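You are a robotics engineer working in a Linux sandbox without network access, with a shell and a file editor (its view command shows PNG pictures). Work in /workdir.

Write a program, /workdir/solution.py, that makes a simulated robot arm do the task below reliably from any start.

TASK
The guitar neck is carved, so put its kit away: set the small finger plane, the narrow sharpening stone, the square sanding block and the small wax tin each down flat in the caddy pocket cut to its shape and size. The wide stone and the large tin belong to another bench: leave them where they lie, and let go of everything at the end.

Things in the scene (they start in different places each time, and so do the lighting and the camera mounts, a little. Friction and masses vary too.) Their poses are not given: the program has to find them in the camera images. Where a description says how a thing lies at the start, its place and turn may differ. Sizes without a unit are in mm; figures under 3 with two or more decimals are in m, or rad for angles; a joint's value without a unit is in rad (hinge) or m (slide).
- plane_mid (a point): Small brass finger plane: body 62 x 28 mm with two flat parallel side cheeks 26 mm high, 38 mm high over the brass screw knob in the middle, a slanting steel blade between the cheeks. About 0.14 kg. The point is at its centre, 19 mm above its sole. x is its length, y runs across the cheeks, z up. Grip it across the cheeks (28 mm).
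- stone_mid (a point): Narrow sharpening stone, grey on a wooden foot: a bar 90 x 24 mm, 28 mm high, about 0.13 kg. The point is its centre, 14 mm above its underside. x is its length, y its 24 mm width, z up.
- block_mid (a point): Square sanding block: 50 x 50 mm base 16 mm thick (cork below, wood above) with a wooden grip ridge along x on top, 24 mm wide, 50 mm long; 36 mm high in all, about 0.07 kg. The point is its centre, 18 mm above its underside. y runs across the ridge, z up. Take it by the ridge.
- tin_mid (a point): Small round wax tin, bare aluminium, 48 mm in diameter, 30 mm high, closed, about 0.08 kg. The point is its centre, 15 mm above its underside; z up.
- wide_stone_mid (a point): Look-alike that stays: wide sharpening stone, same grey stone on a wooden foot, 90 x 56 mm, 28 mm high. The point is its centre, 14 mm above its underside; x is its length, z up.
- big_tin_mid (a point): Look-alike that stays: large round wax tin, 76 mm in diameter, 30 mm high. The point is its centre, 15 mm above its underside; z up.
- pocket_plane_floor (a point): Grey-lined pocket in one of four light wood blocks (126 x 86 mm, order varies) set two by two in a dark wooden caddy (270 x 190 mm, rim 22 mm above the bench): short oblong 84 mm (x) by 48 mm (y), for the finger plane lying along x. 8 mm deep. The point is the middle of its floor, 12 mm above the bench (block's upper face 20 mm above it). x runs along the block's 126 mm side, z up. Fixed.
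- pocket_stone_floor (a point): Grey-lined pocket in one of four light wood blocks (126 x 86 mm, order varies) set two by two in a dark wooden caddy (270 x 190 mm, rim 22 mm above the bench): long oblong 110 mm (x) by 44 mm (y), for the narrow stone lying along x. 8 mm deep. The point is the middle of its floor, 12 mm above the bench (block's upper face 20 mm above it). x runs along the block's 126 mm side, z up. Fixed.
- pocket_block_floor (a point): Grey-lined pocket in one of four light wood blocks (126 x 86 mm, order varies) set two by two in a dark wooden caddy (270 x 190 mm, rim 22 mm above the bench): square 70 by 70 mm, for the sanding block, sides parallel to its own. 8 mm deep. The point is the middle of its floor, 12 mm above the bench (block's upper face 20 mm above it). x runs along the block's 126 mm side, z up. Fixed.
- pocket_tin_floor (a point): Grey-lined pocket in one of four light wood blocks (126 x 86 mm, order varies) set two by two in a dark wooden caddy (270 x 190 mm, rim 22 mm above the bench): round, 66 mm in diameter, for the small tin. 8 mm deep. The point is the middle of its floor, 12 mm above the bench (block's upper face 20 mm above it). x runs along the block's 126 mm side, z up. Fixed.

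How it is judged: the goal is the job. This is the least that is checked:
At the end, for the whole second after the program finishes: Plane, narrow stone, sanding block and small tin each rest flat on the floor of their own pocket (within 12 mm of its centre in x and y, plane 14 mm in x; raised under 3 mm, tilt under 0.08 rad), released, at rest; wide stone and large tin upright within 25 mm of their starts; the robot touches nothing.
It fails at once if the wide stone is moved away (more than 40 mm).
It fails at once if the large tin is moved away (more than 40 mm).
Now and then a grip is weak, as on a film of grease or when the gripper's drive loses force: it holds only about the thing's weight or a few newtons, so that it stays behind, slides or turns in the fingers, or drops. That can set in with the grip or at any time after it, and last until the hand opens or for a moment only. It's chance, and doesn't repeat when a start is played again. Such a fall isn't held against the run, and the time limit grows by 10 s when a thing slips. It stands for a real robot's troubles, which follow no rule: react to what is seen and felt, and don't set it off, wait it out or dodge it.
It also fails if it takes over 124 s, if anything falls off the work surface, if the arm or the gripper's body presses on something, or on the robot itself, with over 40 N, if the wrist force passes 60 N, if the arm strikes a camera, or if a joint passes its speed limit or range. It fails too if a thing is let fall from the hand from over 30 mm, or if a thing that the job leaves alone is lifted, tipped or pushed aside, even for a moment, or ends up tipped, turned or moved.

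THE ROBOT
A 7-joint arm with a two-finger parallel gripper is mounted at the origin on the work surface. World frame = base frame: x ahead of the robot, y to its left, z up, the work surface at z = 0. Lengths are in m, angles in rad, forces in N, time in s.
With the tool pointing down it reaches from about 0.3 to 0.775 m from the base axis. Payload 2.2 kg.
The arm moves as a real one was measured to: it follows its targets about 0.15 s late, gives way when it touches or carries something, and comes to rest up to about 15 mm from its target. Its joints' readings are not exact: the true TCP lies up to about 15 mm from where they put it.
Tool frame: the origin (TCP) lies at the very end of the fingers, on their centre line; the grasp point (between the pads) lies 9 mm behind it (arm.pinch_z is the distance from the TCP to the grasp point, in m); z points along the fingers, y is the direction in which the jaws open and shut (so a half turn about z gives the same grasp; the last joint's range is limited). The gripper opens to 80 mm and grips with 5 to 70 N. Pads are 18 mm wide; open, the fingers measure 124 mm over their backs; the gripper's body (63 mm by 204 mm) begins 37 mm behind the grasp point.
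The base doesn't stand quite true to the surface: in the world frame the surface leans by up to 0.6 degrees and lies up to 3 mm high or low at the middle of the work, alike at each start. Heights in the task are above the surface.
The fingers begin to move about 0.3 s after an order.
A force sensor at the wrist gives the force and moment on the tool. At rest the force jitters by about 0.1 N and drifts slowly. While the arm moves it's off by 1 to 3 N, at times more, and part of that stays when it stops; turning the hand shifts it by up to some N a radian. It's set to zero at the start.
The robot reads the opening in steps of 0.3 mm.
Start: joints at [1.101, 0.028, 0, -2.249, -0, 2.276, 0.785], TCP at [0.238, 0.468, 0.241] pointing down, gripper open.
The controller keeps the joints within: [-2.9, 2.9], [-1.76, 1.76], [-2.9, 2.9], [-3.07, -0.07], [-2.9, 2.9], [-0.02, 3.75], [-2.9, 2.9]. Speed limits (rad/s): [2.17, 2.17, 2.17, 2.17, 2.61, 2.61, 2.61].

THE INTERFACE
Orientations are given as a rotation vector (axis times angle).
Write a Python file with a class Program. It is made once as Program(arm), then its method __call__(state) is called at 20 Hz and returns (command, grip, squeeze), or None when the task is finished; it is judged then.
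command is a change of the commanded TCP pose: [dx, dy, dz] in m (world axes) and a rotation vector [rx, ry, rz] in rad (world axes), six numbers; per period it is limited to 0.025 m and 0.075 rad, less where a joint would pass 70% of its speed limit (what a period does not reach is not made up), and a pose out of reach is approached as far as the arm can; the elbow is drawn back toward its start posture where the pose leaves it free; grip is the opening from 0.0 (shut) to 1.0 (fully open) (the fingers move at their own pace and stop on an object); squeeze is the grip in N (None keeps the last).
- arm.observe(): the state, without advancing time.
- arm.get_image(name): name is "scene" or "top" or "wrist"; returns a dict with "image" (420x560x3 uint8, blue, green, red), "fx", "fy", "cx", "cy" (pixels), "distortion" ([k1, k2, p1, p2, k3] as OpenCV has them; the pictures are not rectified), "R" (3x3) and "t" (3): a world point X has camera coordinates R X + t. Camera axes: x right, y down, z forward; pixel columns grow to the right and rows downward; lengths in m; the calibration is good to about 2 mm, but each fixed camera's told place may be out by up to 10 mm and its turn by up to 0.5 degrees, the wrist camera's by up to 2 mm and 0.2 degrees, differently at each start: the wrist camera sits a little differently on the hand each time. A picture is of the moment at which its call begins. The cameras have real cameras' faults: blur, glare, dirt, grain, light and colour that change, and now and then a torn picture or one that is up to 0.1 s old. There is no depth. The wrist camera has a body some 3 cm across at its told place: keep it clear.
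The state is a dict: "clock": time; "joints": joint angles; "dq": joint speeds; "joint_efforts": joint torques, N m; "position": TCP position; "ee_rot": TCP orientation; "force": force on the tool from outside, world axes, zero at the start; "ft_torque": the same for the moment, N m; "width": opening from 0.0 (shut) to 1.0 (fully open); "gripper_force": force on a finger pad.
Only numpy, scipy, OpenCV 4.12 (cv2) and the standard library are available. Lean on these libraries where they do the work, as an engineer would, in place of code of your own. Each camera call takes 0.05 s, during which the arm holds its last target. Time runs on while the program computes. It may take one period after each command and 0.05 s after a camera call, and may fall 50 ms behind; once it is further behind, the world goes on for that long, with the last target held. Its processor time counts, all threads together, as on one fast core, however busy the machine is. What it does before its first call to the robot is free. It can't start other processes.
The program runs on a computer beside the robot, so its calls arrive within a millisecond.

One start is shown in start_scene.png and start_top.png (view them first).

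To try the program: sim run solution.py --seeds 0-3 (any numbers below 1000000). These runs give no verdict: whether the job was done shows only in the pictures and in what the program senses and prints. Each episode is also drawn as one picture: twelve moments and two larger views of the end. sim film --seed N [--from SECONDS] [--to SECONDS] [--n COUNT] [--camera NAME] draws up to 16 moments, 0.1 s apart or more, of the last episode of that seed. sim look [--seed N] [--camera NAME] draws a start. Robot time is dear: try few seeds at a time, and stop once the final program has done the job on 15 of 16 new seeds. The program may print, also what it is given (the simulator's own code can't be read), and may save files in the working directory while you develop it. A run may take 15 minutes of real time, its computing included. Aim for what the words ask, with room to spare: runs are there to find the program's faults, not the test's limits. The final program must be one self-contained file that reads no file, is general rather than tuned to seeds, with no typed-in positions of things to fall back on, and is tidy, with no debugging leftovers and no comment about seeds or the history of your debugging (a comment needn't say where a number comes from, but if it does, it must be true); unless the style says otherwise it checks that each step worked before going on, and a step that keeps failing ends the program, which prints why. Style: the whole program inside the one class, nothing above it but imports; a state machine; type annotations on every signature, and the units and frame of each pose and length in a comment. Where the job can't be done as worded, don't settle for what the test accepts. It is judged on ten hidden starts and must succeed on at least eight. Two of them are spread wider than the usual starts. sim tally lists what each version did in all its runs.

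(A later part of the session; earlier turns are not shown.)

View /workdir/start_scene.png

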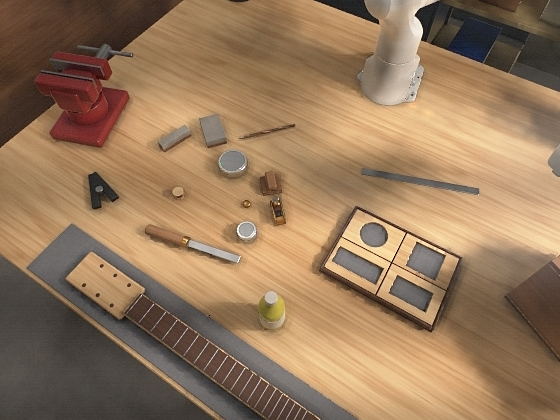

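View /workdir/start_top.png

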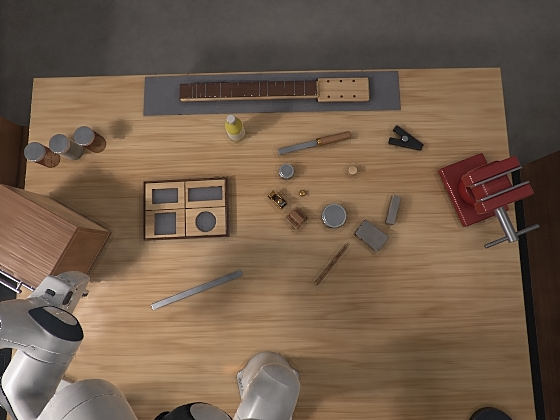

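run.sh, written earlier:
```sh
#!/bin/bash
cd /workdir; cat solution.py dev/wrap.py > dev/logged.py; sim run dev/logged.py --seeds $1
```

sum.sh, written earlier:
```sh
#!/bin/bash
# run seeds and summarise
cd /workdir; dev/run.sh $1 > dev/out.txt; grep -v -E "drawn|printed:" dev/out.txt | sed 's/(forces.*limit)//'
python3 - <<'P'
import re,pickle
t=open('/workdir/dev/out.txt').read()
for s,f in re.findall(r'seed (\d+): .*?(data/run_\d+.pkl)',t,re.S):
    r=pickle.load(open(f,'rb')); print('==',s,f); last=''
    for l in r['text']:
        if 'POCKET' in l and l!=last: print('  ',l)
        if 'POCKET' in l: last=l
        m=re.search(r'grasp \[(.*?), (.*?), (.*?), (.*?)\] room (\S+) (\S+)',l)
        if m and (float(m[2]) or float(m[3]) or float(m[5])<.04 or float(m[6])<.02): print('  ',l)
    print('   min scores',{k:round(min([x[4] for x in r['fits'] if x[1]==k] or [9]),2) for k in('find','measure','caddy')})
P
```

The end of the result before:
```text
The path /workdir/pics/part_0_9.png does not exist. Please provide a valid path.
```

```bash
cd /workdir && wc solution.py && sed -n 1,420p solution.py
```

```bash
cd /workdir && sed -n 421,900p solution.py; cat dev/ed.py dev/run.sh dev/sum.sh dev/wrap.py dev/drop.py
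```

```text
 1133  7408 64219 solution.py
import itertools
from collections import Counter, deque
from typing import Any, Callable, Generator, NamedTuple, Optional, Sequence

import cv2
import numpy as np
from scipy.ndimage import distance_transform_edt, map_coordinates
from scipy.optimize import linear_sum_assignment, minimize
from scipy.spatial.transform import Rotation


class Program:
    """Puts the finger plane, narrow stone, sanding block and small tin into their caddy pockets.

    Units are m, rad, N and s throughout. "World" is the base frame as the arm's joint readings
    give it. The wrist camera's told pose rests on the same readings, so their error cancels in
    whatever is measured with the hand close by.

    A thing's pose is [x, y, z, yaw, pitch]: the middle of its underside in the world, its turn
    about world z and its turn about its own y. A hand pose is the same five for the TCP, with
    the fingers pointing straight down at pitch 0 and the wrist camera on the side of its +x.
    """

    Command = tuple[np.ndarray, float, float]
    Motion = Generator[Command, None, Any]
    State = Generator[Command, None, str]

    class Prism(NamedTuple):
        """An upright prism in a thing's own frame (m). Width 0 means round, of diameter length."""
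        length: float
        width: float
        bottom: float
        top: float
        tone: int = 0           # 1 if it is greyer than what is around it, -1 if browner or yellower
        x: float = 0.0
        y: float = 0.0
        hollow: bool = False

    class Kind(NamedTuple):
        """What is known of a thing beforehand (m, its own frame)."""
        size: tuple[float, float, float]    # length, width (0 if round), height
        prisms: tuple                       # its visible shape
        colour: str                         # "grey", "brown", or "busy" if full of edges
        period: float                       # turn after which it looks the same (rad), 0 if round
        pocket: tuple[float, float] = (0.0, 0.0)    # length and width (0 if round)
        grip_widths: tuple = ()             # across it and, if the jaws span that, along it
        grip_height: float = 0.0            # of the TCP above the underside
        most_slide: float = 0.0             # how far from its middle it may be gripped across

    class Grip(NamedTuple):
        """A way to take a thing, in the thing's level frame (m, rad)."""
        turn: float             # the hand's yaw once the pads lie flat on the thing
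        skew: float             # further yaw before that: the closing pads turn the thing into line
        slide: float            # the TCP's x
        width: float            # of the thing between the pads

    class Model(NamedTuple):
        """Samples of the level edges of some prisms (m, the thing's own frame)."""
        prisms: tuple
        points: np.ndarray
        tangents: np.ndarray    # anticlockwise seen from above
        tones: np.ndarray
        weights: np.ndarray

    class View(NamedTuple):
        """An undistorted picture, prepared for searching."""
        projection: np.ndarray  # 3 x 4, world (m) to pixels
        eye: np.ndarray         # camera centre, world (m)
        clear: np.ndarray       # 1 where the fingers don't hide the scene
        tint: np.ndarray        # [grey, red, yellow, bright] as log ratios to the bench, and [busy]
        edges: tuple            # sharp and blurred: [cos 2a, sin 2a] of edges, [x, y] slope of greyness

    class Fit(NamedTuple):
        pose: np.ndarray
        score: float            # 0 for no likeness, about 1 for clear edges all along the model

    KINDS = {
        "stone": Kind((0.090, 0.024, 0.028),
                      (Prism(0.089, 0.023, 0.0, 0.011), Prism(0.0885, 0.0232, 0.011, 0.0275, 1)),
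                      "grey", np.pi, (0.110, 0.044), (0.024,), 0.014, 0.026),
        "plane": Kind((0.062, 0.028, 0.038),
                      (Prism(0.062, 0.026, 0.0, 0.003),
                       Prism(0.055, 0.004, 0.003, 0.025, -1, y=0.011),
                       Prism(0.055, 0.004, 0.003, 0.025, -1, y=-0.011),
                       Prism(0.010, 0.018, 0.003, 0.021, -1, x=0.023),
                       Prism(0.0135, 0.0, 0.031, 0.036, -1, x=-0.0125)),
                      "busy", 2 * np.pi, (0.084, 0.048), (0.028, 0.060), 0.013, 0.010),
        "block": Kind((0.050, 0.050, 0.036),
                      (Prism(0.0485, 0.0485, 0.0, 0.0065), Prism(0.0485, 0.0485, 0.0065, 0.016, -1),
                       Prism(0.044, 0.022, 0.016, 0.035, -1)),
                      "brown", np.pi, (0.070, 0.070), (0.024, 0.048), 0.021, 0.008),
        "tin": Kind((0.048, 0.0, 0.030),
                    (Prism(0.044, 0.0, 0.0, 0.015), Prism(0.0465, 0.0, 0.015, 0.0285, 1)),
                    "grey", 0.0, (0.066, 0.0), (0.048,), 0.014),
        "wide stone": Kind((0.090, 0.056, 0.028),
                           (Prism(0.089, 0.055, 0.0, 0.011), Prism(0.0885, 0.055, 0.011, 0.0275, 1)),
                           "grey", np.pi),
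        "large tin": Kind((0.076, 0.0, 0.030),
                          (Prism(0.072, 0.0, 0.0, 0.015), Prism(0.0745, 0.0, 0.015, 0.0285, 1)),
                          "grey", 0.0),
    }
    KIT = ("stone", "plane", "block", "tin")

    # The caddy, in its own frame (m)
    CADDY_SIZE = (0.270, 0.190)
    INSERT_SIZE = (0.126, 0.086)
    INSERT_PLACES = np.array([(0.064, 0.044), (0.064, -0.044), (-0.064, 0.044), (-0.064, -0.044)])
    POCKET_FLOOR, INSERT_TOP = 0.012, 0.020

    # The map of the bench in front of the arm (m, world)
    MAP_CELL = 0.004
    MAP_X, MAP_Y = np.meshgrid(np.arange(0.27, 0.83, MAP_CELL), np.arange(-0.60, 0.56, MAP_CELL),
                               indexing="ij")

    # The hand (m, TCP frame): a finger's outline in y and z, and points of the body and the camera
    # in x and y of the hand's level frame
    MAX_OPENING = 0.080
    PAD_WIDTH = 0.018
    FINGER_OUTLINE = ((-0.003, 0.002), (0.017, 0.002), (-0.003, -0.02), (0.03, -0.045), (0.0, -0.045))
    BODY_POINTS = np.array([*itertools.product(np.linspace(-0.0315, 0.0315, 3), np.linspace(-0.102, 0.102, 11)),
                            *itertools.product((0.05, 0.075, 0.099), (-0.002, 0.014, 0.030))])
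    BODY_HEIGHT = 0.046                 # of the body's underside above the TCP

    # The glue bottle (m, its own frame): the one tall thing that stands among the kit
    BOTTLE = (Prism(0.052, 0.0, 0.0, 0.012), Prism(0.052, 0.0, 0.012, 0.060), Prism(0.024, 0.0, 0.115, 0.135, 1))

    # TCP poses (m, rad, world) from which the wrist camera looks straight down over the arm's reach
    SURVEY_PITCH = -0.38
    SURVEY_HEIGHT = 0.32
    SURVEY_STOPS = ((0.43, 0.25), (0.41, -0.02), (0.41, -0.30), (0.56, -0.29), (0.59, 0.01))
    TRAVEL_HEIGHT = 0.165               # of the empty hand's TCP above the bench (m)
    CLOSE_HEIGHT = 0.06                 # of the TCP above a thing's underside for a close look (m)
    JAW_MARGIN = 0.009                  # between each open pad and the thing (m)

    # The arm: each link's length, offset (m) and twist (quarter turns), after Craig's convention,
    # and how far friction holds each joint behind its target (rad)
    LINKS = ((0, 0.333, 0), (0, 0, -1), (0, 0.316, 1), (0.0825, 0, 1), (-0.0825, 0.384, -1), (0, 0, 1),
             (0.088, 0, 1))
    REACH = 0.775
    JOINT_DRAG = np.array([0.002, 0.004, 0.001, 0.003, 0.015, 0.018, 0.022])

    PERIOD = 0.05                       # s
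    SQUEEZE = 30.0                      # N
    EDGE_LEVEL = 5.0                    # an edge this many times as strong as the grain counts half
    MIN_SCORE = 0.35                    # of a fit that is believed
    MIN_CLOSE_SCORE = 0.25              # of a fit to a thing that is known to be about there
    MAX_TRIES = 5                       # at one thing, or at the survey

    def __init__(self, arm: Any) -> None:
        self.arm = arm
        self.models = {name: self.build_model(kind.prisms, 0.003) for name, kind in self.KINDS.items()}
        self.now = arm.observe()

        rotation = Rotation.from_rotvec(self.now["ee_rot"])
        self.goal = self.hand_pose()                        # hand pose being steered to, world
        self.trail = deque([self.goal] * 4, maxlen=4)       # goals of the last periods
        self.sent = (np.array(self.now["position"]), rotation)  # commanded TCP pose, world
        self.trim = np.zeros(6)                             # added to the goal (m, rad, world axes)
        self.lead = np.zeros(7)                             # of the joints' targets, against drag (rad)
        self.opening = self.MAX_OPENING                     # m

        self.views: list[Program.View] = []                 # of the last survey
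        self.things: dict[str, np.ndarray] = {}             # poses, world
        self.caddy = np.zeros(5)                            # pose, world
        self.pocket_offsets: dict[str, np.ndarray] = {}     # x and y (m), caddy frame
        self.elbow_room = np.ones(self.MAP_X.shape)         # distance to anything tall (m)
        self.clutter = np.zeros(self.MAP_X.shape)           # 0 on bare bench, up to 1 on things
        self.heights: list[tuple] = []                      # bench x, y, z (m, world) and weight
        self.false_leads: list[np.ndarray] = []             # poses (world) that a close look refuted

        self.todo = list(self.KIT)
        self.name = self.todo[0]                            # the thing being put away
        self.grip = self.Grip(0.0, 0.0, 0.0, 0.0)           # how it is taken
        self.held = np.zeros(5)                             # its pose in the level frame of the TCP
        self.grip_view: Optional[Program.View] = None       # of it as the jaws had just closed
        self.held_width = 0.0                               # m
        self.tries: Counter = Counter()
        self.reason = ""

        self.states: dict[str, Callable[[], Program.State]] = {
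            "survey": self.survey, "approach": self.approach, "grasp": self.grasp, "lift": self.lift,
            "set back": self.set_back, "carry": self.carry, "lower": self.lower, "release": self.release,
            "recover": self.recover, "finish": self.finish, "give up": self.give_up}
        self.state = "survey"
        self.running = self.survey()

    def __call__(self, state: dict) -> Optional[Command]:
        """Runs the present state for one period; a state that ends names the next."""
        self.now = state
        while self.state != "end":
            try:
                return next(self.running)
            except StopIteration as ended:
                self.state = ended.value
                if self.state != "end":
                    self.running = self.states[self.state]()
        return None

    # ------------------------------------------------------------------ states

    def survey(self) -> State:
        """Looks over the bench for the caddy, the things still to be put away and what is in the way."""
        if self.out_of_tries("survey"):
            return "give up"
        self.opening = self.MAX_OPENING
        overhead = self.prepare(self.arm.get_image("top"), None)
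        yield from self.rise()
        self.views = []
        for x, y in self.SURVEY_STOPS:
            yield from self.move(np.array([x, y, self.SURVEY_HEIGHT, 0.0, self.SURVEY_PITCH]), 0.28)
            yield from self.settle(0.01)
            self.views.append(self.look())

        if not self.things:
            caddy = self.find_caddy(self.views)
            if caddy.score < self.MIN_SCORE:
                self.reason = "the caddy was not found"
                return "survey"
            self.caddy = caddy.pose
            self.heights = [(*caddy.pose[:3], 1.0)]
            self.elbow_room = self.map_tall_things(overhead)
        tint = self.mosaic(self.views, self.caddy[2] + 0.025)
        self.clutter = self.cue(tint, "busy")
        for name in ("wide stone", "large tin", "tin", "stone", "plane", "block"):
            if name not in self.things:
                fit = self.find_thing(name, tint)
                if fit.score < self.MIN_SCORE:
                    self.reason = f"the {name} was not found"
                    return "survey"
                self.things[name] = fit.pose
                if self.KINDS[name].colour == "grey":
                    self.heights.append((*fit.pose[:3], 0.5))
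        for name in self.todo:
            self.clutter[self.distance_map(self.things[name], self.KINDS[name].size) < 0.008] = 0
        return "approach"

    def approach(self) -> State:
        """Comes over the next thing with the jaws lined up, measuring it from two heights."""
        self.name = name = self.todo[0]
        if self.out_of_tries(name):
            return "give up"
        kind, pose = self.KINDS[name], self.things[name]
        self.grip = self.choose_grip(pose)
        self.opening = self.jaw_opening(self.grip)
        yield from self.rise()
        pose[2] = self.support_height(pose)
        yield from self.move(self.grip_pose(pose, self.grip, self.TRAVEL_HEIGHT), 0.28)
        yield from self.settle(0.01)
        fit = self.measure(name, self.look(), pose, 0.015, True)
        if fit.score < self.MIN_SCORE:
            self.reason = f"the {name} is not where it seemed to be"
            self.false_leads.append(self.things.pop(name))
            fit = self.find_thing(name, self.mosaic(self.views, self.caddy[2] + 0.025))
            if fit.score < self.MIN_SCORE:
                self.false_leads.clear()
                return "survey"
            self.things[name] = fit.pose
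            return "approach"
        self.things[name] = fit.pose
        if self.in_pocket(name, fit.pose):
            return self.tick_off()
        self.grip = self.choose_grip(fit.pose)
        self.opening = self.jaw_opening(self.grip)
        above = self.grip_pose(fit.pose, self.grip, self.CLOSE_HEIGHT)
        if self.body_room(above) < -0.005:
            self.reason = f"something tall leaves no room for the hand at the {name}"
            return "give up"
        if self.body_room(above) < 0.04 or abs(above[3] - self.goal[3]) > 0.2:
            yield from self.move(np.r_[above[:2], self.goal[2], above[3:]], 0.1, 0.3)
            yield from self.settle(0.004)

        yield from self.move(above, 0.085)
        yield from self.settle(0.004)
        fit = self.measure(name, self.look(), fit.pose, 0.006, False)
        if fit.score < self.MIN_CLOSE_SCORE:
            self.reason = f"the {name} cannot be made out from close by"
            return "approach"
        self.things[name] = fit.pose
        if kind.colour == "grey" and not self.on_caddy(fit.pose):
            self.heights.append((*fit.pose[:3], 4.0))
        yield from self.move(self.grip_pose(fit.pose, self.grip, self.goal[2] - fit.pose[2]), 0.05, 0.2)
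        return "grasp"

    def grasp(self) -> State:
        """Goes down around the thing and closes on it."""
        kind, pose = self.KINDS[self.name], self.things[self.name]
        pressing = self.pressing(6.0)
        free = yield from self.move(self.grip_pose(pose, self.grip, kind.grip_height), 0.035, stop=pressing)
        if free:
            yield from self.settle(0.003)
        if not free or pressing():
            self.reason = f"the fingers met something on the way down to the {self.name}"
            return "approach"
        yield from self.work_jaws(0.0)
        self.held_width = self.width()
        if abs(self.held_width - self.grip.width) > 0.009:
            self.reason = f"the jaws did not close on the {self.name}'s sides"
            yield from self.work_jaws(max(self.held_width + 2 * self.JAW_MARGIN, self.jaw_opening(self.grip)))
            return "approach"

        self.grip_view = self.in_hand(self.look())
        self.held = self.held_by(self.grip)
        along, _ = self.local(self.hand_pose(), *pose[:2])
        self.held[2] = pose[2] - self.now["position"][2]
        if self.grip.skew:
            model, views = self.models[self.name], [self.grip_view]
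            turned = self.search(model, views, self.held, 0.006, 0.001, np.arange(-7, 8) * 0.04)
            self.held = self.refine(model, views, turned.pose, 0.001).pose
        else:
            self.held[0] = along
        self.things[self.name] = self.held_pose()
        return "lift"

    def lift(self) -> State:
        """Lifts the thing clear and makes sure that it has come along and sits as it did."""
        if (yield from self.move(self.goal + [0, 0, 0.03, 0, 0], 0.04, stop=self.dropped)):
            yield from self.settle(0.006)
            slid = self.has_slid(self.look())
            if not self.dropped():
                firm = not slid and self.now["gripper_force"] > self.SQUEEZE / 2
                return "carry" if firm or self.tries[self.name] == self.MAX_TRIES else "set back"
        self.reason = f"the {self.name} slipped out as it was lifted"
        print(self.reason)
        yield from self.work_jaws(self.held_width + 2 * self.JAW_MARGIN)
        return "approach"

    def set_back(self) -> State:
        """Puts a thing that is sliding in the fingers back where it was, to be gripped afresh."""
        self.reason = f"the {self.name} is not held firmly"
        print(self.reason)
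        yield from self.touch_down(self.things[self.name][2] + self.KINDS[self.name].grip_height)
        yield from self.work_jaws(self.held_width + 2 * self.JAW_MARGIN)
        return "approach"

    def carry(self) -> State:
        """Takes the thing to its pocket, low and around whatever it would disturb by falling."""
        end = self.place_pose(self.held, self.goal[3])
        bend, height = self.plan_route(end)
        start = np.r_[self.goal[:2], height, self.goal[3:]]
        end[2] = bend[2] = height
        length = np.linalg.norm(np.diff(self.curve(start, bend, end, np.linspace(0, 1, 20))[:, :2], axis=0),
                                axis=1).sum()
        duration = max(length / 0.17, self.turning_time(start, end), 0.8)
        arrived = ((yield from self.move(start, 0.06, 0.4, self.dropped))
                   and (yield from self.follow(lambda u: self.curve(start, bend, end, u), duration,
                                               self.dropped)))
        return "lower" if arrived else "recover"

    def lower(self) -> State:
        """Measures the pocket and the thing in one picture, then lowers the one into the other."""
        yield from self.settle(0.003)
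        view = self.look()
        if self.dropped():
            return "recover"
        self.measure_caddy(view)
        if self.has_slid(view):
            print(f"the {self.name} has shifted in the fingers")
            self.held = self.measure_held(self.without_caddy(view))
        seated = self.place_pose(self.held, self.goal[3])
        above = seated + [0, 0, 0.016, 0, 0]
        pressing = self.pressing(7.0)
        if (yield from self.move(above, 0.035, stop=lambda: self.dropped() or pressing())):
            yield from self.settle(0.004)
            yield from self.touch_down(seated[2])
        if self.dropped():
            return "recover"
        self.things[self.name] = self.held_pose()
        return "release"

    def release(self) -> State:
        """Lets go, draws back and looks whether the thing lies in its pocket."""
        yield from self.work_jaws(self.held_width + 2 * self.JAW_MARGIN)
        pose = self.things[self.name]
        pose[2], pose[4] = self.caddy[2] + self.POCKET_FLOOR, 0.0
        yield from self.rise()
        yield from self.settle(0.01)
        fit = self.measure(self.name, self.look(), pose, 0.012, False)
        self.reason = f"the {self.name} did not come to lie in its pocket"
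        if fit.score < self.MIN_CLOSE_SCORE:
            return "recover"
        self.things[self.name] = fit.pose
        return self.tick_off() if self.in_pocket(self.name, fit.pose) else "approach"

    def recover(self) -> State:
        """Looks for a fallen thing, first below where it was lost and then all over the bench."""
        self.reason = f"the {self.name} was lost on the way to its pocket"
        print(self.reason)
        model, spot = self.models[self.name], self.held_pose()
        del self.things[self.name]
        self.opening = self.MAX_OPENING
        yield from self.move(np.r_[spot[:2], self.goal[2], self.goal[3:]], 0.1, 0.4)
        yield from self.rise()
        yield from self.settle(0.004)
        view = self.look()
        period = self.KINDS[self.name].period
        turns = np.arange(0, period, np.pi / 24) if period else [0.0]
        fits = []
        for dx, dy in itertools.product((-0.04, 0.0, 0.04), repeat=2):
            guess = np.r_[spot[0] + dx, spot[1] + dy, 0, spot[3], 0]
            guess[2] = self.support_height(guess)
            fits.append(self.search(self.part(model, slice(None, None, 3)), [view], guess, 0.021, 0.003, turns))
        free = [fit for fit in fits if self.room_map(self.name)[self.cell(fit.pose)]]
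        fits = [self.measure(self.name, view, fit.pose, 0.004, False)
                for fit in sorted(free, key=lambda fit: -fit.score)[:3]]
        best = max(fits, key=lambda fit: fit.score, default=None)
        if best is None or best.score < self.MIN_SCORE:
            return "survey"
        self.things[self.name] = best.pose
        return "approach"

    def finish(self) -> State:
        """Draws the hand clear and ends the program."""
        yield from self.rise()
        print("the kit is put away")
        return "end"

    def give_up(self) -> State:
        """Draws the empty hand clear and ends the program."""
        print(f"giving up: {self.reason}")
        yield from self.rise()
```

```text
        return "end"

    def out_of_tries(self, step: str) -> bool:
        self.tries[step] += 1
        return self.tries[step] > self.MAX_TRIES

    def tick_off(self) -> str:
        """Counts the present thing as put away and names the next state."""
        self.todo.remove(self.name)
        return "approach" if self.todo else "finish"

    # ------------------------------------------------------------------ motion

    def hand_pose(self) -> np.ndarray:
        """The hand's pose (world) as the arm reads it, taken as level."""
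        x_axis = Rotation.from_rotvec(self.now["ee_rot"]).apply([1.0, 0.0, 0.0])
        return np.r_[self.now["position"], np.arctan2(x_axis[1], x_axis[0]), 0.0]

    def width(self) -> float:
        """The gap between the pads (m)."""
        return self.now["width"] * self.MAX_OPENING

    def dropped(self) -> bool:
        return self.width() < self.held_width - 0.008

    def pressing(self, limit: float) -> Callable[[], bool]:
        """A test for the upward force on the hand having grown by `limit` (N) from now."""
        rest = self.now["force"][2]
        return lambda: self.now["force"][2] - rest > limit

    def hand_rotation(self, pose: np.ndarray) -> Rotation:
        return Rotation.from_euler("xyz", [np.pi, pose[4], pose[3]])

    def error(self, pose: np.ndarray) -> np.ndarray:
        """From where the hand is to a hand pose: shift (m) and rotation vector (rad), world axes."""
        turn = self.hand_rotation(pose) * Rotation.from_rotvec(self.now["ee_rot"]).inv()
        return np.r_[pose[:3] - self.now["position"], turn.as_rotvec()]

    def jacobian(self) -> np.ndarray:
        """The TCP's shift (m) and turn (rad), world axes, for a unit turn of each joint."""
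        frame, origin, columns = np.eye(3), np.zeros(3), []
        for (length, offset, twist), angle in zip(self.LINKS, self.now["joints"]):
            origin = origin + length * frame[:, 0]
            frame = frame @ Rotation.from_euler("XZ", [twist * np.pi / 2, angle]).as_matrix()
            origin = origin + offset * frame[:, 2]
            columns.append(np.r_[np.cross(frame[:, 2], self.now["position"] - origin), frame[:, 2]])
        return np.array(columns).T

    def command(self, pose: np.ndarray, trimmed: Any = 1.0) -> Command:
        """One period's command toward a hand pose (world).

        Each joint's target leads by its drag, the way it is to turn. While the hand moves slowly
        and freely, what it lacks of the goal of 0.15 s ago goes into a trim on the `trimmed` axes.
        """
        due, jacobian, rotation = self.trail[0], self.jacobian(), self.hand_rotation(pose)
        if (np.linalg.norm(pose[:3] - due[:3]) < 0.014 and np.abs(pose[3:] - due[3:]).max() < 0.05
                and np.linalg.norm(self.now["force"]) < 8.0):
            error, slack, limit = self.error(due), np.repeat([0.0008, 0.006], 3), np.repeat([0.03, 0.12], 3)
            error -= np.clip(error, -slack, slack)
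            self.trim = np.clip(self.trim + 0.1 * trimmed * error, -limit, limit)
        stride = np.r_[pose[:3] - self.goal[:3], (rotation * self.hand_rotation(self.goal).inv()).as_rotvec()]
        turning = np.linalg.lstsq(jacobian, stride, rcond=None)[0]
        self.lead = np.clip(self.lead + np.clip(turning / 0.006, -0.4, 0.4) * self.JOINT_DRAG,
                            -self.JOINT_DRAG, self.JOINT_DRAG)
        self.goal = pose
        self.trail.append(pose)

        extra = self.trim + jacobian @ self.lead
        shift = pose[:3] + extra[:3] - self.sent[0]
        turn = (Rotation.from_rotvec(extra[3:]) * rotation * self.sent[1].inv()).as_rotvec()
        shift /= max(1.0, np.linalg.norm(shift) / 0.024)
        turn /= max(1.0, np.linalg.norm(turn) / 0.072)
        self.sent = (self.sent[0] + shift, Rotation.from_rotvec(turn) * self.sent[1])
        return np.r_[shift, turn], min(1.0, self.opening / self.MAX_OPENING), self.SQUEEZE

    @staticmethod
    def turning_time(start: np.ndarray, end: np.ndarray) -> float:
        """The time (s) that the hand and the last joint need to turn between two hand poses."""
        swing = np.arctan2(end[1], end[0]) - np.arctan2(start[1], start[0])
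        return max(np.linalg.norm(end[3:] - start[3:]) / 0.88, abs(end[3] - start[3] - swing) / 0.95)

    def follow(self, path: Callable[[float], np.ndarray], duration: float,
               stop: Optional[Callable[[], bool]]) -> Motion:
        """Eases along a path of hand poses (world); returns False if `stop` cut it short."""
        count = int(np.ceil(duration / self.PERIOD))
        for i in range(1, count + 1):
            yield self.command(path((1 - np.cos(np.pi * i / count)) / 2))
            if stop is not None and stop():
                self.goal = np.r_[self.goal[:2], max(self.goal[2], self.now["position"][2]), self.goal[3:]]
                return False
        return True

    def move(self, end: np.ndarray, speed: float, shortest: float = 0.6,
             stop: Optional[Callable[[], bool]] = None) -> Motion:
        """Goes straight to a hand pose (world) at a mean `speed` (m/s), in `shortest` s or more."""
        start = self.goal
        duration = max(np.linalg.norm(end[:3] - start[:3]) / speed, self.turning_time(start, end), shortest)
        return (yield from self.follow(lambda u: start + u * (end - start), duration, stop))

    def rise(self) -> Motion:
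        """Goes straight up to the travelling height, unless it is there already."""
        height = self.caddy[2] + self.TRAVEL_HEIGHT
        if self.goal[2] < height - 0.125:
            yield from self.move(self.goal + [0, 0, 0.03, 0, 0], 0.04)
        if self.goal[2] < height - 0.01:
            yield from self.move(np.r_[self.goal[:2], height, self.goal[3:]], 0.12)

    def settle(self, tolerance: float) -> Motion:
        """Waits, for 1.2 s at most, until the hand is still and within `tolerance` (m) of its goal."""
        still = 0
        for _ in range(24):
            before = self.error(self.goal)
            yield self.command(self.goal)
            error = self.error(self.goal)
            change = (error - before) * np.repeat([1.0, 0.15], 3)
            still = still + 1 if np.linalg.norm(change) < 0.0006 else 0
            if still >= 2 and np.linalg.norm(error[:3]) < tolerance and np.linalg.norm(error[3:]) < 10 * tolerance:
                return

    def work_jaws(self, opening: float) -> Motion:
        """Opens or closes the jaws (m) with the hand held still, and waits until they have stopped."""
        self.opening = opening
        widths: deque = deque(maxlen=4)
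        for i in range(40):
            yield self.command(self.goal, 0.0)
            widths.append(self.width())
            if i >= 10 and np.ptp(widths) < 0.0005:
                return

    def touch_down(self, height: float) -> Motion:
        """Creeps down until the held thing rests; `height` (m, world) is where the TCP should be then."""
        pressing = self.pressing(3.5)
        while self.goal[2] > height - 0.015 and not self.dropped():
            if pressing() and self.now["position"][2] < height + 0.025:
                return
            yield self.command(self.goal - [0, 0, 0.0009, 0, 0], np.array([1, 1, 0, 1, 1, 1]))

    # ------------------------------------------------------------------ planning

    def bench_height(self, pose: np.ndarray) -> float:
        """The bench's z (m, world) under a pose, from the measurements nearest to it."""
        x, y, z, weight = np.array(self.heights).T
        return float(np.average(z, weights=weight / (0.15 ** 2 + (x - pose[0]) ** 2 + (y - pose[1]) ** 2)))

    def on_caddy(self, pose: np.ndarray) -> bool:
        return self.outside(*self.local(self.caddy, *pose[:2]), *self.CADDY_SIZE) < 0.02

    def support_height(self, pose: np.ndarray) -> float:
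        """The likely z (m, world) of the underside of a thing at a pose's x and y."""
        if self.outside(*self.local(self.caddy, *pose[:2]), *self.CADDY_SIZE) < 0:
            return self.caddy[2] + (self.POCKET_FLOOR + self.INSERT_TOP) / 2
        return self.bench_height(pose)

    def pocket_pose(self, name: str) -> np.ndarray:
        """The pose (world) of a pocket's floor."""
        offset = np.r_[self.pocket_offsets[name], self.POCKET_FLOOR]
        return self.caddy + np.r_[self.turn(self.caddy) @ offset, 0, 0]

    def in_pocket(self, name: str, pose: np.ndarray) -> bool:
        """Whether a thing at a pose (world) is clear of its pocket's walls all round, and so on the floor."""
        kind = self.KINDS[name]
        outline = self.build_model([self.Prism(*kind.size[:2], 0.0, 0.0)], 0.002).points
        x, y, _ = (outline @ self.turn(pose).T + pose[:3]).T
        return bool(self.outside(*self.local(self.pocket_pose(name), x, y), *kind.pocket).max() < -0.003)

    def held_pose(self) -> np.ndarray:
        """The pose (world) of the thing in the hand."""
        hand = self.hand_pose()
        return hand + np.r_[self.turn(hand) @ self.held[:3], self.held[3:]]

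    @staticmethod
    def wrist_allows(hand: np.ndarray) -> Any:
        """Whether the last joint stays in its range at a hand pose (world)."""
        return np.abs(np.pi / 4 + np.arctan2(hand[1], hand[0]) - hand[3]) < 2.72

    def body_room(self, hands: np.ndarray) -> np.ndarray:
        """The gap (m) between anything tall and the body or camera, for each hand pose (world)."""
        x, y, yaw = (hands[..., i, None] for i in (0, 1, 3))
        ahead, aside = self.BODY_POINTS.T
        rows = (x + ahead * np.cos(yaw) - aside * np.sin(yaw) - self.MAP_X[0, 0]) / self.MAP_CELL
        columns = (y + ahead * np.sin(yaw) + aside * np.cos(yaw) - self.MAP_Y[0, 0]) / self.MAP_CELL
        return map_coordinates(self.elbow_room, [rows, columns], order=1, mode="nearest").min(axis=-1)

    def obstacle_map(self) -> np.ndarray:
        """The clutter together with all known things but the present one: 0 free, 1 taken."""
        taken = [self.distance_map(pose, self.KINDS[name].size) < 0.003
                 for name, pose in self.things.items() if name != self.name]
        return np.maximum(self.clutter, np.any(taken, axis=0))

    def grip_pose(self, pose: np.ndarray, grip: Grip, height: float) -> np.ndarray:
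        """The hand pose (world) for a grip on a thing, with the TCP `height` (m) above its underside."""
        return np.array([pose[0] + grip.slide * np.cos(pose[3]), pose[1] + grip.slide * np.sin(pose[3]),
                         pose[2] + height, pose[3] + grip.turn + grip.skew, 0.0])

    def held_by(self, grip: Grip) -> np.ndarray:
        """The pose, in the hand's level frame, that a grip should give the thing."""
        kind = self.KINDS[self.name]
        yaw = -grip.turn if kind.period else 0.0
        return np.array([-grip.slide * np.cos(yaw), 0.0, -kind.grip_height, yaw, 0.0])

    def jaw_opening(self, grip: Grip) -> float:
        """The gap (m) with which the pads pass the thing."""
        return min(self.MAX_OPENING, (grip.width + 2 * self.JAW_MARGIN) / np.cos(grip.skew)
                   + self.PAD_WIDTH * abs(np.tan(grip.skew)))

    def choose_grip(self, pose: np.ndarray) -> Grip:
        """The grip that keeps the fingers off other things and the hand's body off anything tall.

        It is square across the thing's middle unless something is in the way, here or at the pocket.
        """
        kind = self.KINDS[self.name]
        across, *along = kind.grip_widths
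        if kind.period:
            skews = np.arange(-5, 6) * 0.14
            grips = [self.Grip(count * np.pi, skew, share * kind.most_slide, across)
                     for count in range(-5, 5) for skew in skews for share in (-1, -0.5, 0, 0.5, 1)]
            grips += [self.Grip((count + 0.5) * np.pi, skew, 0.0, width) for width in along
                      for count in range(-5, 5) for skew in skews if abs(skew) < 0.2]
        else:
            grips = [self.Grip(yaw - pose[3], 0.0, 0.0, across) for yaw in np.arange(-np.pi, 1.5 * np.pi, 0.13)]
        near = np.hypot(self.MAP_X - pose[0], self.MAP_Y - pose[1]) < 0.1
        x, y = self.MAP_X[near], self.MAP_Y[near]
        obstacles = (self.obstacle_map() * (self.distance_map(pose, kind.size) > 0.004))[near]

        def cost(grip: "Program.Grip") -> float:
            hand, held = self.grip_pose(pose, grip, 0.0), self.held_by(grip)
            if not self.wrist_allows(hand):
                return np.inf
            ahead, aside = self.local(hand, x, y)
            beyond = np.abs(aside) - self.jaw_opening(grip) / 2
            swept = (np.abs(ahead) < 0.015) & (beyond > -0.006) & (beyond < 0.024)
            if grip.skew:
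                swept |= self.outside(*self.local(held, ahead, aside), *kind.size[:2]) < 0
            placed = self.place_pose(held, hand[3])
            return (0.04 * obstacles[swept].sum() + 3 * abs(grip.skew) + 30 * abs(grip.slide)
                    + 1.2 * (grip.width != across)
                    + 0.05 * (abs(hand[3] - self.goal[3]) * 2 + abs(placed[3] - hand[3]))
                    + 300 * max(0.0, 0.016 - self.body_room(hand)) + 50 * max(0.0, 0.03 - self.body_room(hand))
                    + 70 * np.clip(0.02 - self.body_room(placed), 0.0, 0.03))

        return min(grips, key=cost)

    def place_pose(self, held: np.ndarray, yaw: float) -> np.ndarray:
        """The hand pose (world) that seats a thing held so in its pocket, turning little from `yaw`."""
        pocket, (length, width) = self.pocket_pose(self.name), self.KINDS[self.name].pocket
        step = np.pi if length > width > 0 else np.pi / 2 if width else np.pi / 4
        first = self.wrap(pocket[3] - held[3], step) if width else self.wrap(pocket[3], step)
        hands = np.array([[*pocket[:3], first + count * step, 0.0] for count in range(-4, 7)])
        hands = hands[self.wrist_allows(hands.T)]
        hands[:, :3] -= [self.turn(hand) @ held[:3] for hand in hands]
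        cramped = np.clip(0.03 - self.body_room(hands), 0.0, 0.03)
        return hands[(np.abs(hands[:, 3] - yaw) + 50 * cramped).argmin()]

    @staticmethod
    def curve(start: np.ndarray, bend: np.ndarray, end: np.ndarray, u: Any) -> np.ndarray:
        """Poses on a quadratic Bezier curve, for u from 0 to 1."""
        u = np.asarray(u)[..., None]
        return (1 - u) ** 2 * start + 2 * u * (1 - u) * bend + u ** 2 * end

    def plan_route(self, end: np.ndarray) -> tuple[np.ndarray, float]:
        """The control pose of the curve to the hand pose `end`, and the TCP's z on it (m, world)."""
        start = self.goal
        hazard = self.obstacle_map() * (self.distance_map(self.caddy, self.CADDY_SIZE) > 0.02)
        for name, pose in self.things.items():
            if name != self.name and self.on_caddy(pose):
                hazard[self.distance_map(pose, self.KINDS[name].size) < 0] = 0.5
        hazard = cv2.GaussianBlur(hazard, (0, 0), 0.025 / self.MAP_CELL)
        shifts = np.array([(x, y, 0, 0, 0) for x in np.arange(-12, 13) * 0.03 for y in np.arange(-6, 7) * 0.04])
< truncated lines 269-309 >
...ubt = [self.bench_height(guess)], 0.006 if kind.colour == "grey" else 0.0012
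        for guess[2] in heights:
            fit = self.refine(model, [view], self.search(model, [view], guess, reach, 0.0015, turns).pose, doubt)
            if self.in_pocket(name, fit.pose):
                break
            doubt = 0.005
        return fit

    def in_hand(self, view: View) -> View:
        """The view with the hand's level frame in the place of the world."""
        hand = np.eye(4)
        hand[:3, :3] = Rotation.from_rotvec(self.now["ee_rot"]).as_matrix() * [1, -1, -1]
        hand[:3, 3] = self.now["position"]
        return view._replace(projection=view.projection @ hand, eye=hand[:3, :3].T @ (view.eye - hand[:3, 3]))

    def has_slid(self, view: View) -> bool:
        """Whether the held thing's cross edges have moved in the picture since it was gripped."""
        outline = self.project(self.grip_view, self.models[self.name].points @ self.turn(self.held).T + self.held[:3])
        inside = cv2.fillConvexPoly(np.zeros_like(view.clear), cv2.convexHull(outline.astype(np.int32)), 1)
        rows, columns = np.nonzero(inside * self.grip_view.clear)
        before, after = (np.maximum(0, -each.edges[1][..., 0]) for each in (self.grip_view, view))
        shifts = np.arange(-30, 31)
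        matches = [np.corrcoef(before[rows, columns], after[np.clip(rows + shift, 0, len(after) - 1), columns])[0, 1]
                   for shift in shifts]
        return bool(abs(shifts[np.argmax(matches)]) > 4)

    def measure_held(self, view: View) -> np.ndarray:
        """The pose, in the hand's level frame, of a held thing that has slid or turned."""
        model, view = self.models[self.name], self.in_hand(view)
        fit = max((self.refine(model, [view], self.held + [0, 0, -sag, 0, pitch], 0.003, True)
                   for sag in (0.002, 0.007) for pitch in (-0.2, 0.0, 0.2)), key=lambda fit: fit.score)
        return fit.pose if fit.score > self.MIN_SCORE else self.held

    def without_caddy(self, view: View) -> View:
        """The view with the caddy's own edges faded, lest they be taken for those of a thing on it."""
        model, rotation = self.models["caddy"], self.turn(self.caddy).T
        model = self.part(model, self.visible(model, self.caddy, view))
        ends = [self.project(view, (model.points + side * model.tangents) @ rotation + self.caddy[:3])
                for side in (-0.004, 0.004)]
        keep = np.ones_like(view.clear)
        cv2.polylines(keep, list(np.stack(ends, axis=1).round().astype(np.int32)), False, 0.25, 5)
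        sharp = view.edges[0] * keep[..., None]
        return view._replace(edges=(sharp, cv2.GaussianBlur(sharp, (0, 0), 1.5)))

    def measure_caddy(self, view: View) -> None:
        """Measures the caddy's pose again from where the hand now is."""
        model = self.models["caddy"]
        model = self.part(model, self.edges_in_view(model, self.caddy, view))
        pose = self.search(model, [view], self.caddy, 0.009, 0.0015, np.arange(-3, 4) * 0.01).pose
        fit = self.refine(model, [view], pose, 0.006)
        if fit.score > self.MIN_SCORE:
            self.caddy = fit.pose
            self.heights.append((*self.pocket_pose(self.name)[:2], fit.pose[2], 1.0))

    # ------------------------------------------------------------------ geometry

    @staticmethod
    def turn(pose: np.ndarray) -> np.ndarray:
        """The rotation matrix of a pose, own frame to world."""
        cy, sy, cp, sp = np.cos(pose[3]), np.sin(pose[3]), np.cos(pose[4]), np.sin(pose[4])
        return np.array([[cy * cp, -sy, cy * sp], [sy * cp, cy, sy * sp], [-sp, 0.0, cp]])

    @staticmethod
    def local(pose: Sequence[float], x: Any, y: Any) -> tuple[Any, Any]:
        """World x and y (m) in the level frame of a pose."""
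        c, s = np.cos(pose[3]), np.sin(pose[3])
        return (x - pose[0]) * c + (y - pose[1]) * s, (y - pose[1]) * c - (x - pose[0]) * s

    @staticmethod
    def outside(x: Any, y: Any, length: float, width: float) -> Any:
        """How far (m) points lie outside a centred oblong, or circle if width is 0."""
        if width == 0:
            return np.hypot(x, y) - length / 2
        return np.maximum(np.abs(x) - length / 2, np.abs(y) - width / 2)

    @staticmethod
    def wrap(angle: float, period: float) -> float:
        """The smallest angle (rad) that differs from this one by whole periods."""
        return (angle + period / 2) % period - period / 2 if period else 0.0

    @staticmethod
    def project(view: View, points: np.ndarray) -> np.ndarray:
        """World points (m) to pixels."""
        rays = points @ view.projection[:, :3].T + view.projection[:, 3]
        return (rays[..., :2] / np.maximum(rays[..., 2:], 0.01)).astype(np.float32)

    def build_model(self, prisms: Sequence[Prism], spacing: float) -> Model:
        """Samples the upper and lower outline of each prism every `spacing` m.

        The ends of a long thing weigh more, since they alone fix where it lies along its length.
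        """
        end_weight = 2.0 if prisms[0].length > 2 * prisms[0].width else 1.0
        rows = []
        for p in prisms:
            if p.width == 0:
                angles = np.linspace(0, 2 * np.pi, round(np.pi * p.length / spacing), endpoint=False)
                ring = [(p.length / 2 * c, p.length / 2 * s, -s, c, 1)
                        for c, s in zip(np.cos(angles), np.sin(angles))]
            else:
                along, across = ((np.arange(n) - (n - 1) / 2) * spacing
                                 for n in (int(p.length / spacing), int(p.width / spacing)))
                ring = [(x, side * p.width / 2, -side, 0, 1) for x in along for side in (1, -1)]
                ring += [(side * p.length / 2, y, 0, side, end_weight) for y in across for side in (1, -1)]
            rows += [(p.x + x, p.y + y, z, tx, ty, 0, p.tone, weight)
                     for x, y, tx, ty, weight in ring for z in (p.bottom, p.top)]
        table = np.array(rows)
        return self.Model(tuple(prisms), table[:, :3], table[:, 3:6], table[:, 6], table[:, 7])

    def part(self, model: Model, chosen: Any) -> Model:
        return self.Model(model.prisms, *(column[chosen] for column in model[1:]))

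    def visible(self, model: Model, pose: np.ndarray, view: View) -> np.ndarray:
        """Which of the model's edge samples the thing neither hides from the camera nor shows end-on."""
        rays = self.turn(pose).T @ (view.eye - pose[:3]) - model.points
        rays /= np.linalg.norm(rays, axis=1, keepdims=True)
        steps = np.array([0.003, 0.006, 0.010, 0.016, 0.024])[:, None, None]
        x, y, z = np.moveaxis(model.points + steps * rays, -1, 0)
        solid = np.zeros(x.shape, bool)
        for p in model.prisms:
            graze = 0.0 if p.hollow else 0.06 * steps[..., 0]
            inside = (self.outside(x - p.x, y - p.y, p.length, p.width) < graze) & (z > p.bottom) & (z < p.top)
            solid = solid & ~inside if p.hollow else solid | inside
        return ~solid.any(axis=0)

    # ------------------------------------------------------------------ pictures

    def prepare(self, shot: dict, hand: Optional[dict]) -> View:
        """Makes a view of a camera's picture; `hand` is the arm's state for the wrist camera's."""
        lens = np.array([[shot["fx"], 0, shot["cx"]], [0, shot["fy"], shot["cy"]], [0, 0, 1]])
        rotation, shift = np.asarray(shot["R"]), np.asarray(shot["t"])
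        picture = cv2.undistort(shot["image"], lens, np.asarray(shot["distortion"]))
        size = picture.shape[1::-1]
        clear = np.zeros(picture.shape[:2], np.float32)
        clear[3:-3, 3:-3] = 1
        view = self.View(lens @ np.c_[rotation, shift], -rotation.T @ shift, clear, clear, ())
        if hand is not None:
            gap = hand["width"] * self.MAX_OPENING / 2
            for side in (1, -1):
                finger = [(x, side * (gap + y), z) for x in (-0.012, 0.012)
                          for y, z in self.FINGER_OUTLINE]
                corners = Rotation.from_rotvec(hand["ee_rot"]).apply(finger) + hand["position"]
                cv2.fillConvexPoly(clear, cv2.convexHull(self.project(view, corners).astype(np.int32)), 0)

        logs = np.log(cv2.GaussianBlur(picture.astype(np.float32), (0, 0), 0.8) + 10)
        tint = cv2.transform(logs, np.array([[1, 0, -1], [0, -1, 1], [-0.4, 1, -0.6], [0, 1, 0]]))
        small = cv2.resize(tint, None, fx=0.25, fy=0.25, interpolation=cv2.INTER_AREA)
        middle, gain = np.median(small, axis=(0, 1)), np.float32([200, 400, 600, 80])
        bench = cv2.medianBlur(np.clip((small - middle) * gain + 128.5, 0, 255).astype(np.uint8), 45)
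        drift = np.float32([0.15, 0.06, 0.05, 0.6])
        tint -= cv2.resize(np.clip((bench.astype(np.float32) - 128) / gain, -drift, drift) + middle, size)

        # Colour gradients are measured against those of the wood grain, which most of the picture shows.
        gx, gy = cv2.Sobel(logs, -1, 1, 0), cv2.Sobel(logs, -1, 0, 1)
        grain = np.concatenate([gx[::4, ::4], gy[::4, ::4]]).reshape(-1, 3)
        strength = np.linalg.norm(grain, axis=1)
        spread = np.cov(grain[strength < np.percentile(strength, 85)].T)
        whiten = np.linalg.inv(np.linalg.cholesky(spread + 0.05 * np.trace(spread) * np.eye(3)))
        gx, gy = cv2.transform(gx, whiten), cv2.transform(gy, whiten)
        xx, yy, xy = (cv2.transform(g, np.ones((1, 3))) for g in (gx * gx, gy * gy, gx * gy))
        weight = clear / (xx + yy + self.EDGE_LEVEL * np.sqrt(xx + yy) + self.EDGE_LEVEL ** 2 / 4)
        grey = cv2.GaussianBlur(cv2.transform(logs, np.array([[1.0, 1.0, -2.0]])), (0, 0), 0.7)
        gx, gy = cv2.Sobel(grey, -1, 1, 0), cv2.Sobel(grey, -1, 0, 1)
        slope = cv2.magnitude(gx, gy)
        share = clear / (slope + 5 * np.median(slope[::4, ::4]) + 0.05)
        edges = cv2.merge([(xx - yy) * weight, 2 * xy * weight, gx * share, gy * share])
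        busy = cv2.GaussianBlur(edges[..., 0] ** 2 + edges[..., 1] ** 2, (0, 0), 1.5)
        return view._replace(tint=np.dstack([tint, busy]),
                             edges=(edges, cv2.GaussianBlur(edges, (0, 0), 1.5)))

    def likeness(self, view: View, blurred: bool, model: Model, pose: np.ndarray,
                 shifts: np.ndarray) -> np.ndarray:
        """Mean edge strength along a model's edges, for each shift (m, world) of its pose."""
s=open('/workdir/solution.py').read()
def rep(a,b):
    global s
    assert s.count(a)==1,(s.count(a),a)
    s=s.replace(a,b)
def between(a,b,new):
    global s
    i=s.index(a); j=s.index(b,i); s=s[:i]+new+s[j:]
def save(): open('/workdir/solution.py','w').write(s)
#!/bin/bash
cd /workdir; cat solution.py dev/wrap.py > dev/logged.py; sim run dev/logged.py --seeds $1
#!/bin/bash
# run seeds and summarise
cd /workdir; dev/run.sh $1 > dev/out.txt; grep -v -E "drawn|printed:" dev/out.txt | sed 's/(forces.*limit)//'
python3 - <<'P'
import re,pickle
t=open('/workdir/dev/out.txt').read()
for s,f in re.findall(r'seed (\d+): .*?(data/run_\d+.pkl)',t,re.S):
    r=pickle.load(open(f,'rb')); print('==',s,f); last=''
    for l in r['text']:
        if 'POCKET' in l and l!=last: print('  ',l)
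        if 'POCKET' in l: last=l
        m=re.search(r'grasp \[(.*?), (.*?), (.*?), (.*?)\] room (\S+) (\S+)',l)
        if m and (float(m[2]) or float(m[3]) or float(m[5])<.04 or float(m[6])<.02): print('  ',l)
    print('   min scores',{k:round(min([x[4] for x in r['fits'] if x[1]==k] or [9]),2) for k in('find','measure','caddy')})
P


import pickle, time, os
Base = Program
class Program(Base):
    def __init__(s, arm):
        class A:
            def observe(a): return arm.observe()
            def get_image(a, n):
                st=arm.observe(); d=arm.get_image(n); s.rec['shots'].append(dict(d,st=st,name=n,state=s.state,thing=s.name)); return d
        s.rec={'shots':[],'log':[],'fits':[]}; s.last=None; s.fl=[]
        np.set_printoptions(suppress=True,linewidth=200,precision=1)
        Base.__init__(s, A())
    def __call__(s, st):
        try: r=Base.__call__(s,st)
        except Exception:
            s.save(); raise
        s.rec['log'].append(dict(st,goal=s.goal,trim=s.trim,ff=s.jacobian()@s.lead,state=s.state,thing=s.name,opening=s.opening))
        if s.state!=s.last: s.say(f'-> {s.state} {s.name} w={s.width()*1000:.1f} err={s.error(s.goal)*1000} z={st["position"][2]*1000:.1f} F={st["force"]}'); s.last=s.state
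        if r is None or (st['clock']>122 and len(s.rec['log'])%20==0): s.save()
        return r
    def say(s,t):
        s.rec.setdefault('text',[]).append(f'{s.now["clock"]:.1f} {t}')
    def save(s):
        if not hasattr(s,'fn'): s.fn='data/run_%d.pkl'%time.time_ns()
        s.rec['offs']=s.pocket_offsets
        pickle.dump(s.rec,open(s.fn,'wb')); print(s.fn,dict(s.tries))
    def note(s,what,name,f):
        s.rec['fits'].append((len(s.rec['shots'])-1,what,name,f.pose.copy(),f.score)); s.say(f'   {what} {name} {f.pose*[1000,1000,1000,57.3,57.3]} {f.score:.2f}')
    def refine(s,*a,**k):
        s.lastfit=Base.refine(s,*a,**k); s.fl.append(s.lastfit); return s.lastfit
    def measure(s,name,*a,**k):
        f=Base.measure(s,name,*a,**k); s.note('measure',name,f); return f
    def find_thing(s,name,*a):
        f=Base.find_thing(s,name,*a); s.note('find',name,f); return f
    def find_caddy(s,*a):
        f=Base.find_caddy(s,*a); s.note('find','caddy',f); return f
    def measure_caddy(s,*a):
        r=Base.measure_caddy(s,*a); s.note('caddy','caddy',s.lastfit); return r
    def measure_held(s,*a):
        s.fl=[]; h=Base.measure_held(s,*a); o=s.held; s.held=h; s.rec['fits'].append((len(s.rec['shots'])-1,'held',s.name,s.held_pose(),0)); s.held=o; f=max(s.fl,key=lambda f:f.score); s.say(f'      in hand {h*[1000,1000,1000,57.3,57.3]} best {f.pose*[1000,1000,1000,57.3,57.3]} {f.score:.2f}'); return h
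    def choose_grip(s,*a):
        r=Base.choose_grip(s,*a); s.say(f'   grasp {[round(float(x),3) for x in r]} room {s.body_room(s.grip_pose(a[0],r,0)):.3f} {s.body_room(s.place_pose(s.held_by(r),s.grip_pose(a[0],r,0)[3])):.3f}'); return r
    def in_pocket(s,name,q):
        r=Base.in_pocket(s,name,q); p=s.pocket_pose(name)
        if s.on_caddy(q): s.say(f'   POCKET {name} {r} {np.r_[s.local(p,*q[:2]),q[2]-p[2]]*1000} {s.wrap(q[3]-p[3],np.pi/2)*57.3:.1f}')
        return r

Logged = Program
class Program(Logged):
    done=None; n=0; k=0
    def __call__(s, st):
        r=Logged.__call__(s,st)
        if s.done is None: s.done={}; s.rng=np.random.default_rng(int(time.time_ns()%1e6))
        if r is None: return r
        if s.state=='carry' and s.name not in s.done and s.name in DROP:
            if s.n==0: s.at=s.rng.uniform(.03,.3)
            s.n+=1
            if np.linalg.norm(s.goal[:2]-s.pocket_pose(s.name)[:2])<s.at+.03 and s.n>18: s.done[s.name]=1; s.k=2; s.n=0; s.say('TEST DROP')
        if s.k: s.k-=1; return r[0],(s.held_width+.006)/.08,r[2]
        return r
```

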